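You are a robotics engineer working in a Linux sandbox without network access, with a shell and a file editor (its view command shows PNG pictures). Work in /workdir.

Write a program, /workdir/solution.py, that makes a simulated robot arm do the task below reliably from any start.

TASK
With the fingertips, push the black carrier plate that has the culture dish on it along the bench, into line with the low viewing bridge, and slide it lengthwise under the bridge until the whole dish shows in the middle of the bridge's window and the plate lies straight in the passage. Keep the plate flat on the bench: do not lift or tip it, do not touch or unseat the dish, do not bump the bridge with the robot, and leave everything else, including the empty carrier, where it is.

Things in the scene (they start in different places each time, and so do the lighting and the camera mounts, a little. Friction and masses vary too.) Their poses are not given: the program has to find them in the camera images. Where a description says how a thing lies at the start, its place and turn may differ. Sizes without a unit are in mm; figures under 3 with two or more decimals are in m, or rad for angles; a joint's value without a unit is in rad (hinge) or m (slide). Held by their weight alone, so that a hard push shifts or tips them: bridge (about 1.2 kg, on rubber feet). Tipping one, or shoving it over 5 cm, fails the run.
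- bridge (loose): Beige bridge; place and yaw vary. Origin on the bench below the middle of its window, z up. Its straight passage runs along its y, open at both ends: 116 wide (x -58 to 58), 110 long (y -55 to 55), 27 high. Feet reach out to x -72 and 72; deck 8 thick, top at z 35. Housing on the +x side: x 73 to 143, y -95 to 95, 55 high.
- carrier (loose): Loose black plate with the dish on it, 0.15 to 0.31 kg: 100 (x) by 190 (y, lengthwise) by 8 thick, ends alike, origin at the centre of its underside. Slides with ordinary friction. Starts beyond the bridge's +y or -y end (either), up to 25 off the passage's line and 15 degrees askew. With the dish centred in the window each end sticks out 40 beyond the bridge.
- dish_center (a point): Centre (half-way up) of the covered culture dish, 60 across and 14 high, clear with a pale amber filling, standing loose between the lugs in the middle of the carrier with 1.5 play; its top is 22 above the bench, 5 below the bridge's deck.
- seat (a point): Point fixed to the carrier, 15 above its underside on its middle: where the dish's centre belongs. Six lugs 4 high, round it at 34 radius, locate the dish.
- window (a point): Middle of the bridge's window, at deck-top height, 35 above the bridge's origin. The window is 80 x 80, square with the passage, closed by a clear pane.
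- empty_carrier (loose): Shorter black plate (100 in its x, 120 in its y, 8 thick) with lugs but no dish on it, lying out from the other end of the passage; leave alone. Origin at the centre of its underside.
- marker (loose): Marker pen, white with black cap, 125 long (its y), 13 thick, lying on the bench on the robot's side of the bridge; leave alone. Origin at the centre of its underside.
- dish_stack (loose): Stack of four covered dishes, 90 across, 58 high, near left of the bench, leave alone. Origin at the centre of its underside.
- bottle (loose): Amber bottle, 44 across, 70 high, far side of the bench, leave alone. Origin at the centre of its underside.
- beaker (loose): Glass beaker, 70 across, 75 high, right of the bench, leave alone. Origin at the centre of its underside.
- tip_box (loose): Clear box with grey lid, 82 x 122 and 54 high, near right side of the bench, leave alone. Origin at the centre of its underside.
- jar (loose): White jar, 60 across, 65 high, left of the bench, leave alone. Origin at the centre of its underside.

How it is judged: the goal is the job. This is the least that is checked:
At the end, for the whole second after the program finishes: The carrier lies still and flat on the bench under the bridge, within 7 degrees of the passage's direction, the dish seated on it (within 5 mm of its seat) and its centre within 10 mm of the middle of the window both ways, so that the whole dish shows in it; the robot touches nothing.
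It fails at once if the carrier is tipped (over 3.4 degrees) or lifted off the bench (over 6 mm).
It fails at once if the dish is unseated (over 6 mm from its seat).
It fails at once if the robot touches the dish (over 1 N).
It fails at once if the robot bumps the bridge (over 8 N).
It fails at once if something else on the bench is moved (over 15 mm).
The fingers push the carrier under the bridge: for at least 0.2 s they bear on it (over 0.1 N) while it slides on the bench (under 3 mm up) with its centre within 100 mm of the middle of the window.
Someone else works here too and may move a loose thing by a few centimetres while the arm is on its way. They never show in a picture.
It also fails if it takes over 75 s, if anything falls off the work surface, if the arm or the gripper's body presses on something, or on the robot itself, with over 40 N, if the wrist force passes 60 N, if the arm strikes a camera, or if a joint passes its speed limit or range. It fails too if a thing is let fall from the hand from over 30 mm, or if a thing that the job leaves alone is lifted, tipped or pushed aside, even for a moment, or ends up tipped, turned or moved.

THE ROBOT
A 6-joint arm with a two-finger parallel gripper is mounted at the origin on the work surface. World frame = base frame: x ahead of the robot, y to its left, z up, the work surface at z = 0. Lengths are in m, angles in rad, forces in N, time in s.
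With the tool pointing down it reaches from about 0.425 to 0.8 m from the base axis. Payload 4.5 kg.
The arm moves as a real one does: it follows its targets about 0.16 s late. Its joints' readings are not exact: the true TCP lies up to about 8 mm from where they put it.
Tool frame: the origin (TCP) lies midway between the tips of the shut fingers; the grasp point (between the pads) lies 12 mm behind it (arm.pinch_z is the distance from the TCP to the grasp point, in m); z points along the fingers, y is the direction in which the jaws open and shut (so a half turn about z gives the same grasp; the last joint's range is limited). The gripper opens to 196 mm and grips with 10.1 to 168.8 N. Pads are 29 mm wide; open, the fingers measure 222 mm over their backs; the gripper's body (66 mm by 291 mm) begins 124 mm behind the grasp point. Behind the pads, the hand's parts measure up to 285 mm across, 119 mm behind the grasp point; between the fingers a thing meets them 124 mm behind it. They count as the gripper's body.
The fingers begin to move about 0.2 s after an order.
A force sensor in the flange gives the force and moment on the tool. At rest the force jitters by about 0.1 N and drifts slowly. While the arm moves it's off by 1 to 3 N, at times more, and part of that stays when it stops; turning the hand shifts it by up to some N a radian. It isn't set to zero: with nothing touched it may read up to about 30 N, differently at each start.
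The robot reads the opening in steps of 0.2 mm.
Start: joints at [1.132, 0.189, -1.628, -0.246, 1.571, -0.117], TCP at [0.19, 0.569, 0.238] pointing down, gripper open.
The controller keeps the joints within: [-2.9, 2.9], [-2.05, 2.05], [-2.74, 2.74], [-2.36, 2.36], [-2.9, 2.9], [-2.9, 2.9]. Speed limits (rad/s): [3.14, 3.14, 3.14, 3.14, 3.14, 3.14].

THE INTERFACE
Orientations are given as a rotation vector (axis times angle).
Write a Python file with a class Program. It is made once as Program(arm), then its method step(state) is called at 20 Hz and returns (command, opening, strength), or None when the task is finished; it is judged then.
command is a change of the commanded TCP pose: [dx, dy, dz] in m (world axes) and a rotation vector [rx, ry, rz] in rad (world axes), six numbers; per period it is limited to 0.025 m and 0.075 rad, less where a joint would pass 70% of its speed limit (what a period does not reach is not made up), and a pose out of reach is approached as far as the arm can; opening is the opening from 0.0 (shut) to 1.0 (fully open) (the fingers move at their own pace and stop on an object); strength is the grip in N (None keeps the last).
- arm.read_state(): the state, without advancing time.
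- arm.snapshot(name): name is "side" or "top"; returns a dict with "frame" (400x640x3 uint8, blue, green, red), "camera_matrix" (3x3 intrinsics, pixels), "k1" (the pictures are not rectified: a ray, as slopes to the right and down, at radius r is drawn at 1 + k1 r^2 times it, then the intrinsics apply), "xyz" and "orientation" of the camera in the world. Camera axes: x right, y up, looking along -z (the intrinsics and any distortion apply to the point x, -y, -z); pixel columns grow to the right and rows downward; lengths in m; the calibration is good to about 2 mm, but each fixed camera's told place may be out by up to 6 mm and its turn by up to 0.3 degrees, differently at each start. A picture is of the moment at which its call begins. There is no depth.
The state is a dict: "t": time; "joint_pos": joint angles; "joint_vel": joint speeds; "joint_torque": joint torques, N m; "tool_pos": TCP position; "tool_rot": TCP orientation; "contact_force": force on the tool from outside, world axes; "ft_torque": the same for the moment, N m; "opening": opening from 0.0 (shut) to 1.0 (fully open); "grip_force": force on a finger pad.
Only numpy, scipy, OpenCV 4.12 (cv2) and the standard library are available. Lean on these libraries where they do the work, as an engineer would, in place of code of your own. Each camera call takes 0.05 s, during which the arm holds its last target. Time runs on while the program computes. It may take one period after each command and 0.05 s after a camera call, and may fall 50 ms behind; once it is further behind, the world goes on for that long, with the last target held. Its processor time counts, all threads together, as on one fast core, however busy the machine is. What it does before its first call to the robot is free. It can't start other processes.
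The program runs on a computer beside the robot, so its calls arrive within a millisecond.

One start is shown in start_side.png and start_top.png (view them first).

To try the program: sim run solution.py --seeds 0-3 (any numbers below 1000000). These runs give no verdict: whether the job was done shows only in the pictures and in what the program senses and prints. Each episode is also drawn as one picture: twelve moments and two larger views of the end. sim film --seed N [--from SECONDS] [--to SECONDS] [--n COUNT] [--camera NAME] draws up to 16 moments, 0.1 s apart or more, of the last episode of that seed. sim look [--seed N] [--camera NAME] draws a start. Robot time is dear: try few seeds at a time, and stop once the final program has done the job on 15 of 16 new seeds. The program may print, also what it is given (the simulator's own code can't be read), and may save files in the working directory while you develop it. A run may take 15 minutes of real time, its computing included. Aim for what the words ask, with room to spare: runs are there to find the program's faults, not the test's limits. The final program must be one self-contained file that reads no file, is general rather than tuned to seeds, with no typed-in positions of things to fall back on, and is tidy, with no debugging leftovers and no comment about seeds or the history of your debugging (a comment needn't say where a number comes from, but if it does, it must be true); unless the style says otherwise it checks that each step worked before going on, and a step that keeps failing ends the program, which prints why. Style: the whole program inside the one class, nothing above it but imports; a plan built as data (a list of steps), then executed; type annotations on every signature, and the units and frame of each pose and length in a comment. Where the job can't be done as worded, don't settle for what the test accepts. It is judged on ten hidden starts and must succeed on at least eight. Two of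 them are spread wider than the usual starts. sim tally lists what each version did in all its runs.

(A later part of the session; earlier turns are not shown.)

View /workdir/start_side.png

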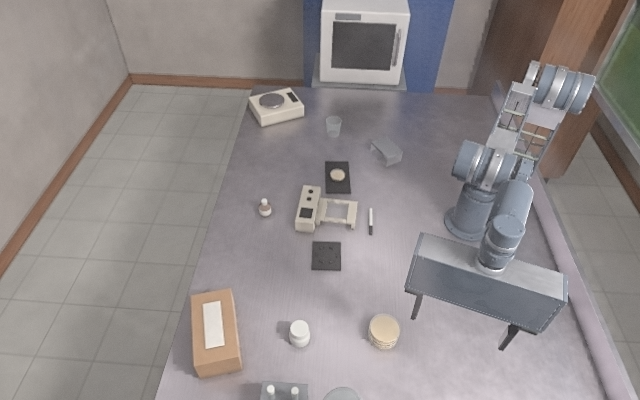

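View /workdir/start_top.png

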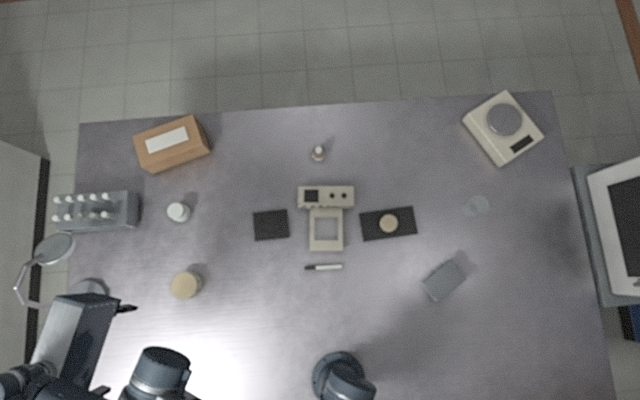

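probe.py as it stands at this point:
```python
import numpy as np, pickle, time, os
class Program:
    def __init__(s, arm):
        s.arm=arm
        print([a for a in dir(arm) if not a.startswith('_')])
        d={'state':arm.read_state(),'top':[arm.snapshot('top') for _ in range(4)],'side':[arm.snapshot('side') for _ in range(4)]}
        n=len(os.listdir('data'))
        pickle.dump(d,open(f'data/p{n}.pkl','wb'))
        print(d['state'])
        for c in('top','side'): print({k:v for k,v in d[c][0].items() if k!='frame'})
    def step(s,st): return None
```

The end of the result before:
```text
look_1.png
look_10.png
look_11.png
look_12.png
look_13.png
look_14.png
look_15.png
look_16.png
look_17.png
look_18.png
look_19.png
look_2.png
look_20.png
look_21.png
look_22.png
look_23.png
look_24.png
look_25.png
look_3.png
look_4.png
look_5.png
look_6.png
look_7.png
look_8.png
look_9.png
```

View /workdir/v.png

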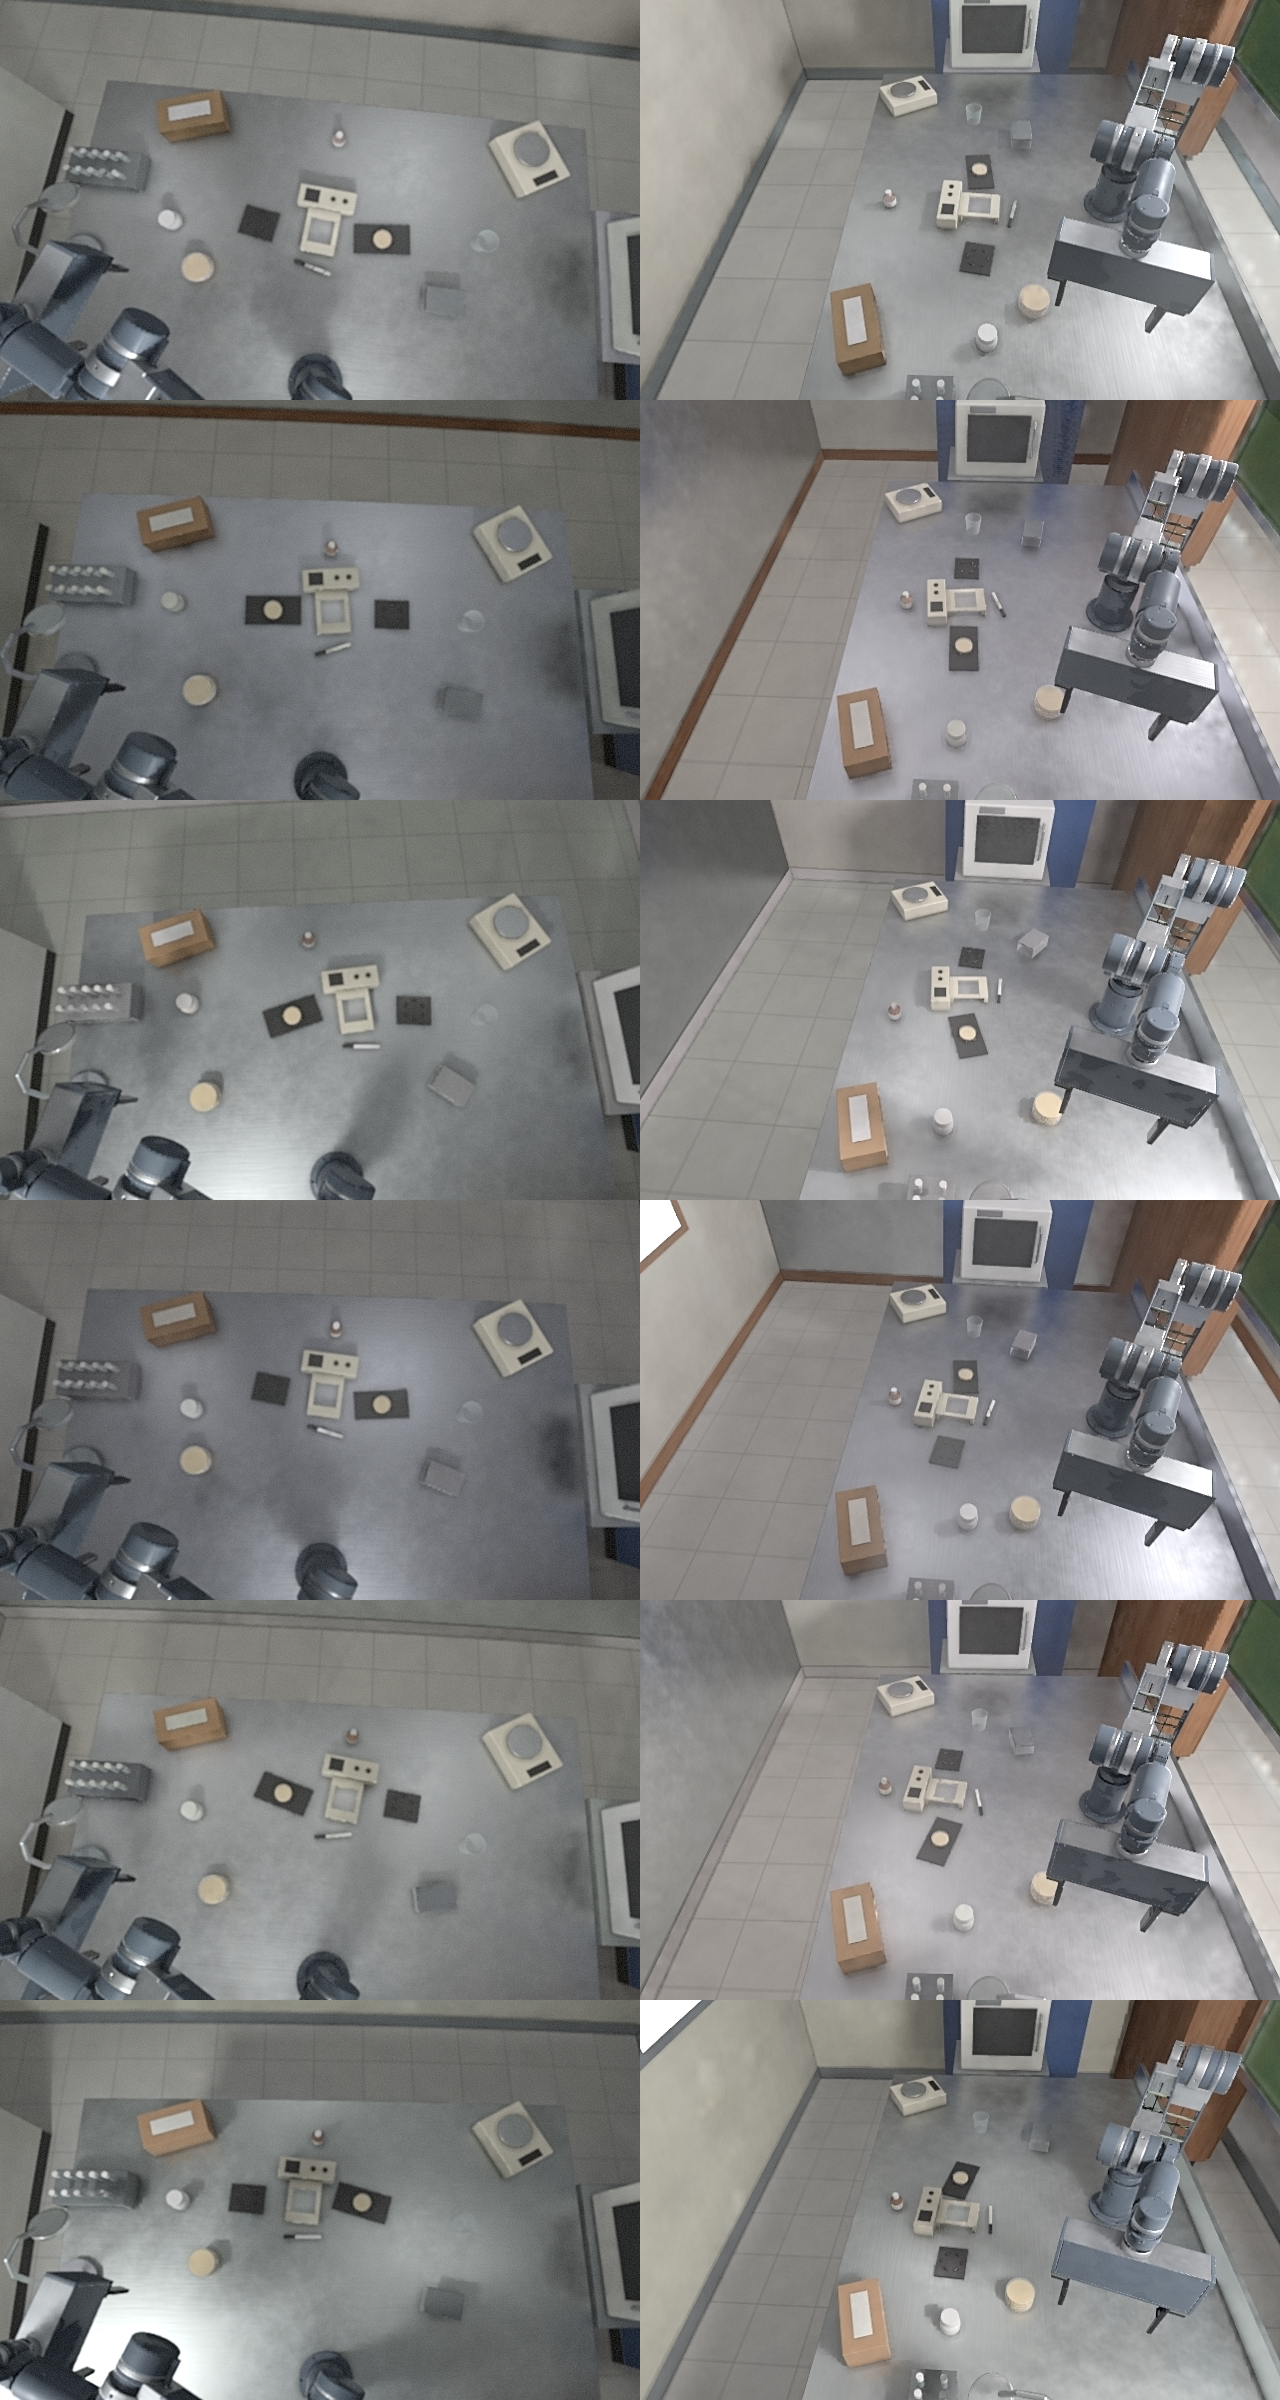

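```bash
cd /workdir; sed -i '/print/d' probe.py; sed -i "/for c in('top','side')/d" probe.py; for s in 1 5 9 10 12; do sim run probe.py --seeds $s | head -1; done; ls data
cat > bev.py <<'E'
import cv2,numpy as np,pickle
from scipy.spatial.transform import Rotation as R
def proj(c,P):
    q=R.from_rotvec(c['orientation']).inv().apply(P.reshape(-1,3)-c['xyz'])*[1,-1,-1]
    u=q[:,:2]/q[:,2:];u=u*(1+c['k1']*(u**2).sum(1,keepdims=True));K=c['camera_matrix']
    return (u*[K[0,0],K[1,1]]+K[:2,2]).reshape(P.shape[:-1]+(2,))
if __name__=='__main__':
  rows=[]
  for n in range(6):
    d=pickle.load(open(f'data/p{n}.pkl','rb'));r=[]
    for cn in('top','side'):
        c=d[cn][0];f=np.mean([s['frame'] for s in d[cn]],0).astype(np.float32)
        print(n,cn,c['xyz'].round(3),np.std(d[cn][0]['frame'].astype(float)-d[cn][1]['frame'])/1.41)
        X,Y=np.meshgrid(np.arange(.85,.43,-.001),np.arange(.42,-.42,-.001),indexing='ij')
        m=proj(c,np.dstack([X,Y,X*0+.035])).astype(np.float32)
        r.append(cv2.remap(f,m,None,cv2.INTER_CUBIC))
    rows.append(np.hstack(r))
  cv2.imwrite('v.png',np.vstack(rows))
E
python3 bev.py
```

View /workdir/v.png

```text
seed 1: ran (1.7 s)
seed 5: ran (1.7 s)
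seed 9: ran (1.7 s)
seed 10: ran (1.7 s)
seed 12: ran (1.7 s)
p0.pkl
p1.pkl
p2.pkl
p3.pkl
p4.pkl
p5.pkl
0 top [0.348 0.019 1.172] 2.8075967113304534
0 side [0.522 1.078 1.164] 1.5519674706032618
1 top [0.33  0.029 1.193] 3.187806484039875
1 side [0.522 1.093 1.178] 1.4390823654066296
2 top [0.34  0.041 1.184] 3.1386331023726193
2 side [0.505 1.089 1.184] 1.4871725298949576
3 top [0.341 0.028 1.198] 2.8700170274294483
3 side [0.535 1.095 1.187] 1.4798354968086895
4 top [0.367 0.019 1.204] 3.1571531606507524
4 side [0.539 1.097 1.203] 1.5281587428984178
5 top [0.35  0.036 1.187] 3.0124861511225145
5 side [0.505 1.097 1.196] 1.5361224581946504
[ WARN:0@0.710] global loadsave.cpp:1063 imwrite_ Unsupported depth image for selected encoder is fallbacked to CV_8U.
```

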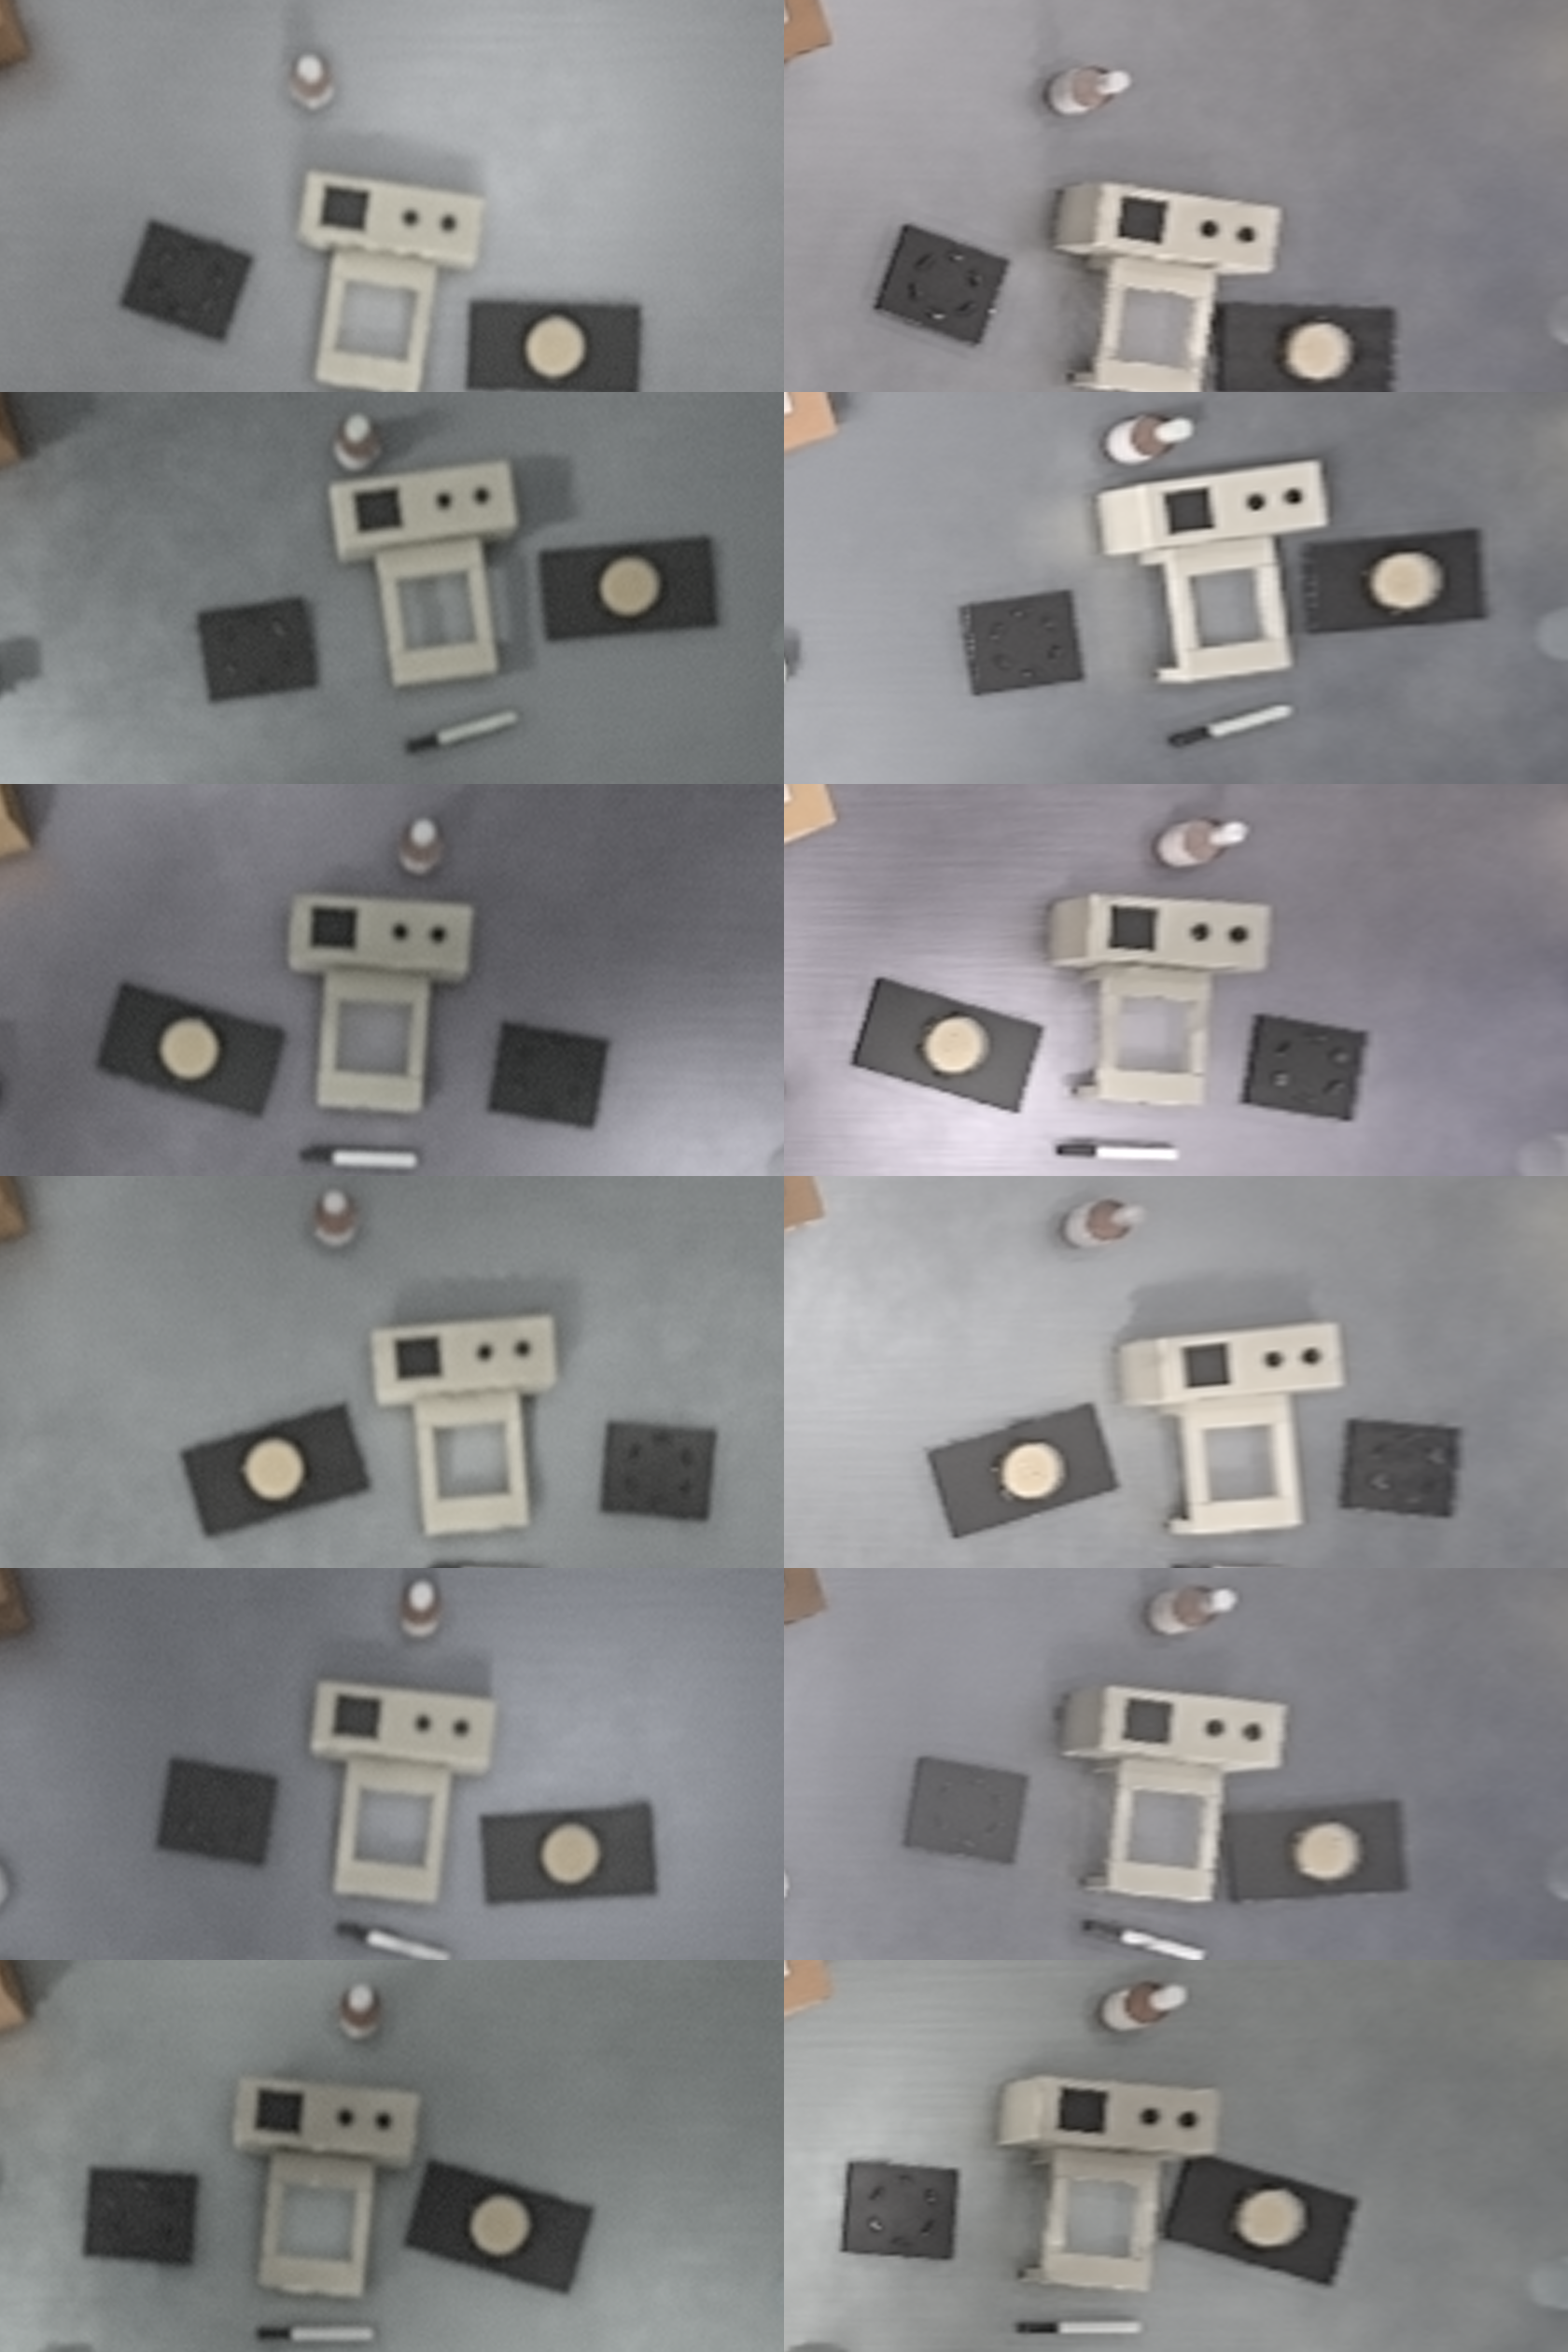

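```bash
cd /workdir; cat > vis.py <<'E'
import cv2,numpy as np,pickle,time
from scipy.spatial.transform import Rotation as R
from scipy.optimize import least_squares
from scipy.ndimage import gaussian_filter1d
from bev import proj
def rot(a): return np.array([[np.cos(a),-np.sin(a)],[np.sin(a),np.cos(a)]])
def samp(c,img,xy,z):
    P=np.dstack([xy,np.broadcast_to(z,xy.shape[:2])])
    return cv2.remap(img,proj(c,P).astype(np.float32),None,cv2.INTER_LINEAR)
def feat(f,kind):
    b,g,r=cv2.split(f)
    gr=(b+g+r)/3
    return gr if kind=='carrier' else gr+2*((r+g)/2-b)
def box(p,x0,x1,y0,y1): return (p[...,0]>x0)&(p[...,0]<x1)&(p[...,1]>y0)&(p[...,1]<y1)
def tmpl(kind,p):
    if kind=='carrier':
        t=np.where(box(p,-.05,.05,-.095,.095),-1.,0);t[np.hypot(p[...,0],p[...,1])<.03]=1
        return t,box(p,-.066,.066,-.111,.111)
    t=(box(p,-.072,.073,-.055,.055)&~box(p,-.04,.04,-.04,.04)|box(p,.073,.143,-.095,.095))*1.
    t[box(p,.086,.130,.025,.073)]=-1
    return t,box(p,-.09,.16,-.075,.075)|box(p,.055,.16,-.115,.115)
def coarse(c,f,kind):
    s=.005
    G=np.dstack(np.meshgrid(np.arange(.2,1.,s),np.arange(-.6,.6,s),indexing='ij'))
    I=samp(c,feat(f,kind),G,.008 if kind=='carrier' else .04)
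    n=34;T=np.dstack(np.meshgrid(*[np.arange(-n,n+1)*s]*2,indexing='ij'));best=(-1,)
    for a in np.radians(np.arange(-48,49,4)):
        t,m=tmpl(kind,T@rot(a))
        r=np.nan_to_num(cv2.matchTemplate(I,t.astype(np.float32),cv2.TM_CCOEFF_NORMED,mask=m.astype(np.float32)),posinf=0)
        i,j=np.unravel_index(r.argmax(),r.shape)
        if r[i,j]>best[0]: best=(r[i,j],np.r_[G[i+n,j+n],a])
    return best
if __name__=='__main__':
  acc={'top':[],'side':[]}
  for n in range(6):
    d=pickle.load(open(f'data/p{n}.pkl','rb'))
    for cn in('top','side'):
        c=d[cn][0];f=np.mean([s['frame'] for s in d[cn]],0).astype(np.float32)
        for k in('bridge','carrier'):
            t=time.time();s,p=coarse(c,f,k);print(n,cn,k,round(s,2),p.round(3),round(time.time()-t,2))
E
python3 vis.py
```

```text
0 top bridge 0.83 [ 0.51   0.015 -0.14 ] 0.19
0 top carrier 0.91 [ 0.48 -0.18 -0.07] 0.19
0 side bridge 0.73 [ 0.5    0.025 -0.279] 0.19
0 side carrier 0.8 [ 0.475 -0.18  -0.07 ] 0.19
1 top bridge 0.83 [ 0.62  -0.045  0.14 ] 0.19
1 top carrier 0.91 [ 0.65 -0.26  0.07] 0.18
1 side bridge 0.6 [ 0.62  -0.055  0.07 ] 0.19
1 side carrier 0.85 [ 0.65  -0.275  0.07 ] 0.19
2 top bridge 0.79 [ 0.58  0.02 -0.07] 0.19
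2 top carrier 0.92 [ 0.57   0.22  -0.279] 0.19
2 side bridge 0.65 [ 0.58  0.02 -0.14] 0.19
2 side carrier 0.78 [ 0.57   0.22  -0.279] 0.19
3 top bridge 0.83 [ 0.545 -0.085  0.07 ] 0.19
3 top carrier 0.93 [0.54  0.13  0.279] 0.19
3 side bridge 0.67 [ 0.54  -0.065 -0.07 ] 0.19
3 side carrier 0.87 [0.535 0.135 0.279] 0.19
4 top bridge 0.81 [ 0.575  0.    -0.14 ] 0.19
4 top carrier 0.89 [ 0.545 -0.195  0.07 ] 0.19
4 side bridge 0.75 [ 0.57   0.015 -0.209] 0.19
4 side carrier 0.82 [ 0.545 -0.19   0.07 ] 0.19
5 top bridge 0.71 [ 0.575  0.08  -0.07 ] 0.19
5 top carrier 0.87 [ 0.57  -0.115 -0.279] 0.18
5 side bridge 0.56 [ 0.575  0.08  -0.14 ] 0.19
5 side carrier 0.83 [ 0.575 -0.125 -0.279] 0.19
```

```bash
cd /workdir; cat > fine.py <<'E'
from vis import *
def edges(x0,x1,y0,y1,zlo,zhi,sign,sides='xXyY'):
    out=[]
    for s in sides:
        if s in'xX':
            v=np.arange(y0+.008,y1-.0079,.004);v+=(y0+y1)/2-v.mean();p=np.c_[v*0+(x0 if s=='x' else x1),v];n=[-1 if s=='x' else 1,0]
        else:
            v=np.arange(x0+.008,x1-.0079,.004);v+=(x0+x1)/2-v.mean();p=np.c_[v,v*0+(y0 if s=='y' else y1)];n=[0,-1 if s=='y' else 1]
        out.append(np.c_[p,np.tile(np.r_[np.array(n)*sign,zlo,zhi],(len(p),1))])
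    return out
M={'carrier':edges(-.05,.05,-.095,.095,0,.008,1),
'bridge':edges(-.04,.04,-.04,.04,.035,.035,-1)+edges(-.072,.065,-.055,.055,.035,.035,1,'xyY')+edges(.073,.143,-.095,.095,.055,.055,1,'XyY')}
def fine(c,f,kind,p,verbose=False):
    E=np.vstack(M[kind]);F=feat(f,kind)*(1 if kind=='carrier' else -1)
    for reach in(.012,.006,.005):
        Rm=rot(p[2]);P=E[:,:2]@Rm.T+p[:2];N=E[:,2:4]@Rm.T
        z=np.where(((c['xyz'][:2]-P)*N).sum(1)>0,E[:,4],E[:,5])
        s=np.arange(-.02,.0201,.0005)
        pr=samp(c,F,P[:,None]+s[None,:,None]*N[:,None],z[:,None])
        g=gaussian_filter1d(pr,4,axis=1,order=1)*(abs(s)<=reach)
        k=g.argmax(1);d=s[k];ok=(abs(d)<reach-.0006)&(g.max(1)>.8)
        Q=P+d[:,None]*N
        def res(q): return ((((Q-q[:2])@rot(q[2]))-E[:,:2])*E[:,2:4]).sum(1)
        p=least_squares(lambda q:res(q)[ok],p,loss='cauchy',f_scale=.0015,x_scale=[1,1,10]).x
    r=res(p);ix=np.cumsum([len(e) for e in M[kind]])[:-1]
    if verbose:print('     ',np.array([np.median(x)*1e3 for x in np.split(r,ix)]).round(1),np.array([np.median(x) for x in np.split(g.max(1),ix)]).round(1))
    return p,np.mean(ok&(abs(r)<.002))
if __name__=='__main__':
  np.set_printoptions(suppress=True,linewidth=200)
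  acc={}
  for n in range(6):
    d=pickle.load(open(f'data/p{n}.pkl','rb'));ini={}
    for cn in('top','side'):
        c=d[cn][0];f=np.mean([s['frame'] for s in d[cn]],0).astype(np.float32);o={}
        for k in('bridge','carrier'):
            if cn=='top': ini[k]=coarse(c,f,k)[1]
            o[k],q=fine(c,f,k,ini[k],True);ini[k]=o[k];o[k+'q']=q
        b,p=o['bridge'],o['carrier']
        print(n,cn,b.round(4),'REL',((p[:2]-b[:2])@rot(b[2])*1e3).round(1),np.degrees(p[2]-b[2]).round(1),o['bridgeq'].round(2),o['carrierq'].round(2))
        G=np.dstack(np.meshgrid(np.arange(.16,-.1,-1/3000),np.arange(.12,-.12,-1/3000),indexing='ij'))
        acc.setdefault(cn,[]).append(samp(c,f,G@rot(b[2]).T+b[:2],.055))
  im=np.hstack([np.mean(acc[c],0) for c in acc]).astype(np.uint8);cv2.imwrite('v.png',im)
  for c in acc:
    g=np.mean(acc[c],0).mean(2);sub=g[60:260,60:620];m=(sub<(sub.min()+np.median(sub))/2+3).astype(np.uint8)
    for st in cv2.connectedComponentsWithStats(m)[2][1:]: print(c,'x',160-(60+st[1]-.5)/3,160-(60+st[1]+st[3]-.5)/3,'y',120-(60+st[0]-.5)/3,120-(60+st[0]+st[2]-.5)/3)
E
python3 fine.py
```

View /workdir/v.png

```text
      [ 1.5  0.   0.5  0.5  1.   0.5  0.5 -0.  -1.4 -1. ] [3.4 2.8 3.3 2.7 5.  3.6 4.7 3.7 2.3 4.2]
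      [-1. -1. -1. -1.] [3.8 3.6 3.6 4.4]
0 top [ 0.5062  0.0173 -0.1519] REL [   5. -197.] 6.8 0.96 0.95
      [ 1.5 -0.5  1.6  1.4 -0.5  1.9  2.1 -0.5 -1.  -0.5] [4.5 5.  3.  2.9 7.2 6.3 4.5 6.1 4.4 3.1]
      [-0.  -0.4 -0.1  3.9] [3.4 3.2 2.3 6.1]
0 side [ 0.498   0.022  -0.1396] REL [   2.8 -192.6] 6.2 0.78 0.82
      [ 2.  -0.   1.   1.5  0.5  1.5  0.5  0.  -0.   1. ] [3.3 3.5 3.5 3.3 4.2 4.  4.3 3.7 4.9 5. ]
      [-1.  -1.  -0.5 -0.5] [2.9 3.  2.4 2.6]
1 top [ 0.6153 -0.047   0.137 ] REL [   3.1 -215.4] -2.8 0.94 0.98
      [ 0.5  0.  -0.   4.5  0.   4.5 -0.  -0.5  4.6 -2.6] [6.7 6.  4.  2.8 7.2 3.4 6.5 9.2 4.8 0.6]
      [-0.   0.  -0.8 -1.4] [3.7 3.3 2.3 1.4]
1 side [ 0.6178 -0.0487  0.1374] REL [   2.5 -220.6] -2.9 0.65 0.91
      [ 2.5 -0.5  0.5  0.5  3.   1.   1.   0.  -0.5 -0.2] [3.7 2.1 2.8 3.2 4.4 4.7 4.5 3.6 3.8 3.5]
      [ 0. -0.  0.  0.] [2.2 2.6 2.4 2.3]
2 top [ 0.5772  0.0203 -0.0646] REL [-19.2 198.6] -12.8 0.83 0.93
      [ 1.  -0.5  1.6  0.4 -0.3  0.9  3.6 -0.5 -0.8 -0.4] [5.1 2.6 2.  1.1 3.4 2.2 2.7 5.6 3.2 2.4]
      [-0.5 -0.5 -2.4 -1.1] [7.7 6.2 6.6 7.3]
2 side [ 0.5803  0.0231 -0.0601] REL [-20.2 198.7] -13.1 0.8 0.89
      [ 2.   0.   0.5  1.   1.5  1.5  1.  -0.   0.   1. ] [4.3 3.  3.4 4.2 4.3 5.8 4.1 4.3 4.1 4.1]
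      [-0.5 -0.5 -0.5 -0. ] [3.3 3.5 3.4 3.8]
3 top [ 0.5446 -0.0847  0.087 ] REL [ 14.  211.9] 11.6 0.92 0.93
      [ 1.  -0.5  4.5 -0.  -1.1  0.9  4.5 -2.  -0.3  1.3] [6.1 5.3 3.  3.1 6.7 4.1 4.  5.7 3.6 1.5]
      [-0.4 -0.5 -4.  -0.5] [4.7 4.1 4.1 4.1]
3 side [ 0.5419 -0.0721  0.1113] REL [ 17.3 209.9] 10.7 0.64 0.79
      [ 2.   0.   0.5  0.5  1.5  0.5  0.5  0.  -1.5 -0.7] [3.5 2.8 3.3 3.1 4.1 3.5 4.6 4.4 2.7 4.5]
      [-1. -1. -1. -1.] [3.3 3.6 3.6 3.4]
4 top [ 0.5708 -0.0001 -0.1085] REL [  -1.9 -195.3] 10.2 0.93 0.91
      [ 1.5 -1.   1.5  1.5  0.   1.5  1.5 -0.5 -0.5  0. ] [4.4 4.1 3.1 2.8 6.  5.5 4.  5.8 4.1 3.1]
      [-0.5 -0.1 -5.   0. ] [2.4 1.5 0.  0.4]
4 side [ 0.5695  0.0115 -0.0998] REL [   8.1 -259.4] 10.2 0.85 0.45
      [ 1.5 -0.   0.  -0.5  1.5  0.5  0.5  0.  -0.   0.3] [2.3 1.5 2.7 1.4 3.6 3.8 3.  2.1 2.7 2.3]
      [-0.9 -0.6 -0.2 -0. ] [3.6 3.2 3.4 2.6]
5 top [ 0.5678  0.0809 -0.0969] REL [  21.5 -197.6] -11.2 0.92 0.95
      [ 1.  -1.5  4.6  0.4  0.3  1.4  3.1 -0.5 -0.   4.5] [3.5 1.9 1.9 1.9 3.9 3.1 3.4 3.3 1.8 0.3]
      [-0.5 -0.5 -1.1 -0.9] [4.7 4.2 3.6 3. ]
5 side [ 0.5721  0.0791 -0.0793] REL [  19.3 -198.2] -11.7 0.71 0.91
top x 130.83333333333334 89.16666666666667 y 72.5 25.83333333333333
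top x 117.83333333333334 102.5 y -13.5 -28.166666666666657
top x 117.83333333333334 102.5 y -53.5 -68.16666666666666
side x 131.5 87.16666666666667 y 71.16666666666666 22.83333333333333
side x 117.16666666666666 101.16666666666666 y -14.5 -33.5
side x 116.83333333333334 100.83333333333334 y -53.83333333333334 -73.5
```

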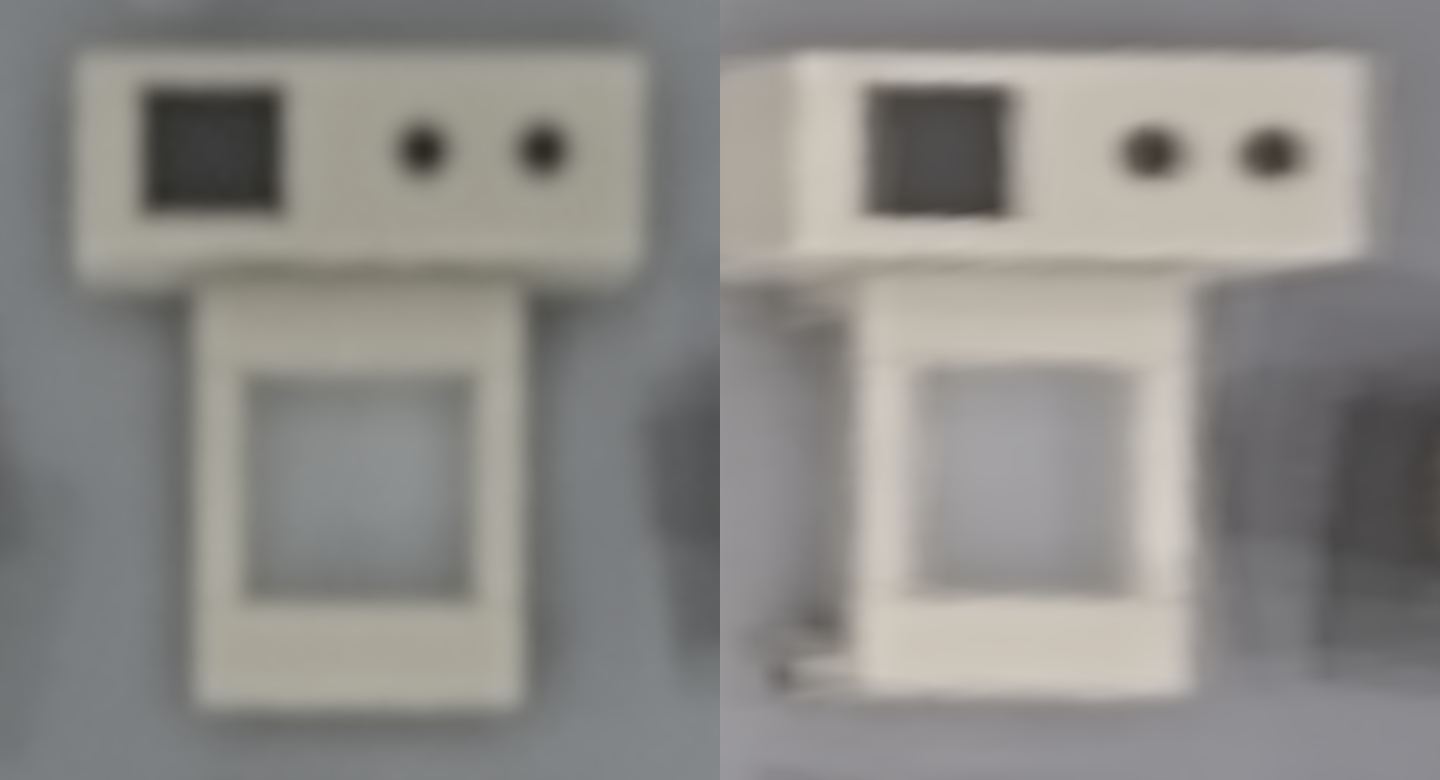

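```bash
cd /workdir; (cat bev.py | sed '/^if __name__/,$d'; sed -e '/^if __name__/,$d' -e '/^from bev/d' vis.py; sed -e '/^if __name__/,$d' -e '/^from vis/d' fine.py; cat <<'E'
import os
class Program:
    def __init__(s,arm):
        s.arm=arm;s.st=arm.read_state();s.p=s.st['tool_pos'].copy();s.R=R.from_rotvec(s.st['tool_rot']);s.op=.36;s.log=[];s.shots=[];s.g=s.run()
    def step(s,st):
        s.st=st;s.log.append((s.p.copy(),st))
        c=next(s.g,None)
        if c is None:
            pickle.dump((s.log,s.shots),open(f'data/m{len(os.listdir("data"))}.pkl','wb'));return None
        return c,s.op,20
    def move(s,p,yaw,v=.3,wait=6):
        Rt=R.from_euler('z',yaw)*R.from_euler('x',np.pi);d=np.array(p)-s.p;w=(Rt*s.R.inv()).as_rotvec()
        n=int(max(np.linalg.norm(d)/v,np.linalg.norm(w)/1.2)*1.5/.05)+2;u=np.linspace(0,1,n+1);u=np.diff(3*u**2-2*u**3)
        for k in u:
            s.p=s.p+k*d;yield np.r_[k*d,k*w]
        s.R=Rt
        for _ in range(wait): yield np.zeros(6)
    def shot(s,n): s.shots.append((n,s.st,s.arm.snapshot('top'),s.arm.snapshot('side')));print(n,round(s.st['t'],1),(s.st['tool_pos']-s.p).round(4),s.st['joint_pos'].round(2))
    def run(s):
        c=s.arm.snapshot('top');f=c['frame'].astype(np.float32)
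        b,p=[fine(c,f,k,coarse(c,f,k)[1])[0] for k in('bridge','carrier')]
        e=np.sign(p[1]-b[1]);W=lambda q,x,y,z:np.r_[q[:2]+rot(q[2])@[x,y],z]
        yield from s.move(np.r_[W(p,0,e*.13,0)[:2],.15],b[2]+np.pi/2);s.shot('hover')
        yield from s.move(W(p,0,e*.13,.02),b[2]+np.pi/2,.2);s.shot('rear')
        f0=s.st['contact_force'][2]
        for i in range(100):
            if s.st['contact_force'][2]-f0>4:break
            s.p[2]-=.0005;yield np.array([0,0,-.0005,0,0,0])
        for i in range(8): yield np.zeros(6)
        s.shot('touch')
        yield from s.move(W(p,0,e*.13,.06),b[2]+np.pi/2,.2,0);s.op=.62
        yield from s.move(W(p,-.075,0,.05),p[2]);s.shot('near')
        yield from s.move(W(p,.075,0,.05),p[2]);s.shot('far');s.op=.36
        yield from s.move(W(b,0,e*.19,.05),b[2]+np.pi/2);s.shot('mid')
        yield from s.move(W(b,0,e*.12,.05),b[2]+np.pi/2);s.shot('end')
        yield from s.move(W(b,0,e*.12,.11),b[2]+np.pi/2)
        yield from s.move([.36,0,.11],0,.15) if e>0 else s.move([.88,-.1,.11],0,.15)
        s.shot('reach')
E
) > probe2.py; sim run probe2.py --seeds 1;  sim run probe2.py --seeds 9; ls data
```

```text
seed 1: ran (23.57 s, 0.12 s of it while the program computed)
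  peaks (forces smoothed over 0.04 s; joint_speed as a share of its limit): {'wrist_N': 30.15, 'joint_speed': 0.38}
  printed:
    hover 5.9 [0.     0.0003 0.0005] [-0.63  0.69 -1.15 -0.27  1.57 -2.34]
    rear 7.4 [ 0.0002 -0.      0.001 ] [-0.63  0.85 -1.32 -0.59  1.57 -2.34]
    touch 10.8 [0.0002 0.0001 0.0019] [-0.63  0.89 -1.33 -0.65  1.57 -2.33]
    near 13.9 [ 0.0001 -0.      0.0003] [-0.55  0.52 -1.84 -0.79  1.57 -0.63]
    far 15.1 [-0.0004  0.0001  0.0008] [-0.43  0.8  -1.3  -0.53  1.57 -0.51]
    mid 17.6 [0.0001 0.0003 0.0001] [-0.45  0.62 -1.65 -0.7   1.57 -2.16]
    end 18.5 [ 0.0003 -0.0004  0.0004] [-0.37  0.56 -1.76 -0.75  1.57 -2.07]
    reach 22.2 [0.     0.0001 0.0007] [-0.19  1.2  -0.28  0.09  1.57 -0.19]
seed 1 drawn, picture: /workdir/pics/film_7_1.png
1 run
seed 9: ran (19.17 s, 0.17 s of it while the program computed)
  peaks (forces smoothed over 0.04 s; joint_speed as a share of its limit): {'wrist_N': 51.93, 'joint_speed': 0.37}
  printed:
    hover 2.9 [-0.0002  0.0003  0.0005] [ 0.34  0.19 -1.94 -0.56  1.57 -1.32]
    rear 4.3 [0.0003 0.0002 0.0009] [ 0.34  0.46 -2.11 -1.    1.57 -1.32]
    touch 7.5 [0.0003 0.0002 0.0019] [ 0.34  0.53 -2.13 -1.09  1.57 -1.32]
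    near 10.3 [0.     0.0005 0.0003] [ 0.08  0.22 -2.35 -1.    1.57 -0.21]
    far 11.5 [-0.0005 -0.0004  0.0006] [ 0.13  0.51 -1.85 -0.8   1.57 -0.16]
    mid 13.7 [0.0001 0.0002 0.0001] [ 0.07  0.34 -2.16 -0.93  1.57 -1.59]
    end 14.5 [0.     0.0009 0.0004] [-0.07  0.33 -2.17 -0.94  1.57 -1.72]
    reach 17.8 [0.0003 0.0002 0.0005] [-0.2  -0.31 -2.55 -0.67  1.57 -0.2 ]
seed 9 drawn, picture: /workdir/pics/film_8_9.png
1 run
m6.pkl
m7.pkl
p0.pkl
p1.pkl
p2.pkl
p3.pkl
p4.pkl
p5.pkl
```

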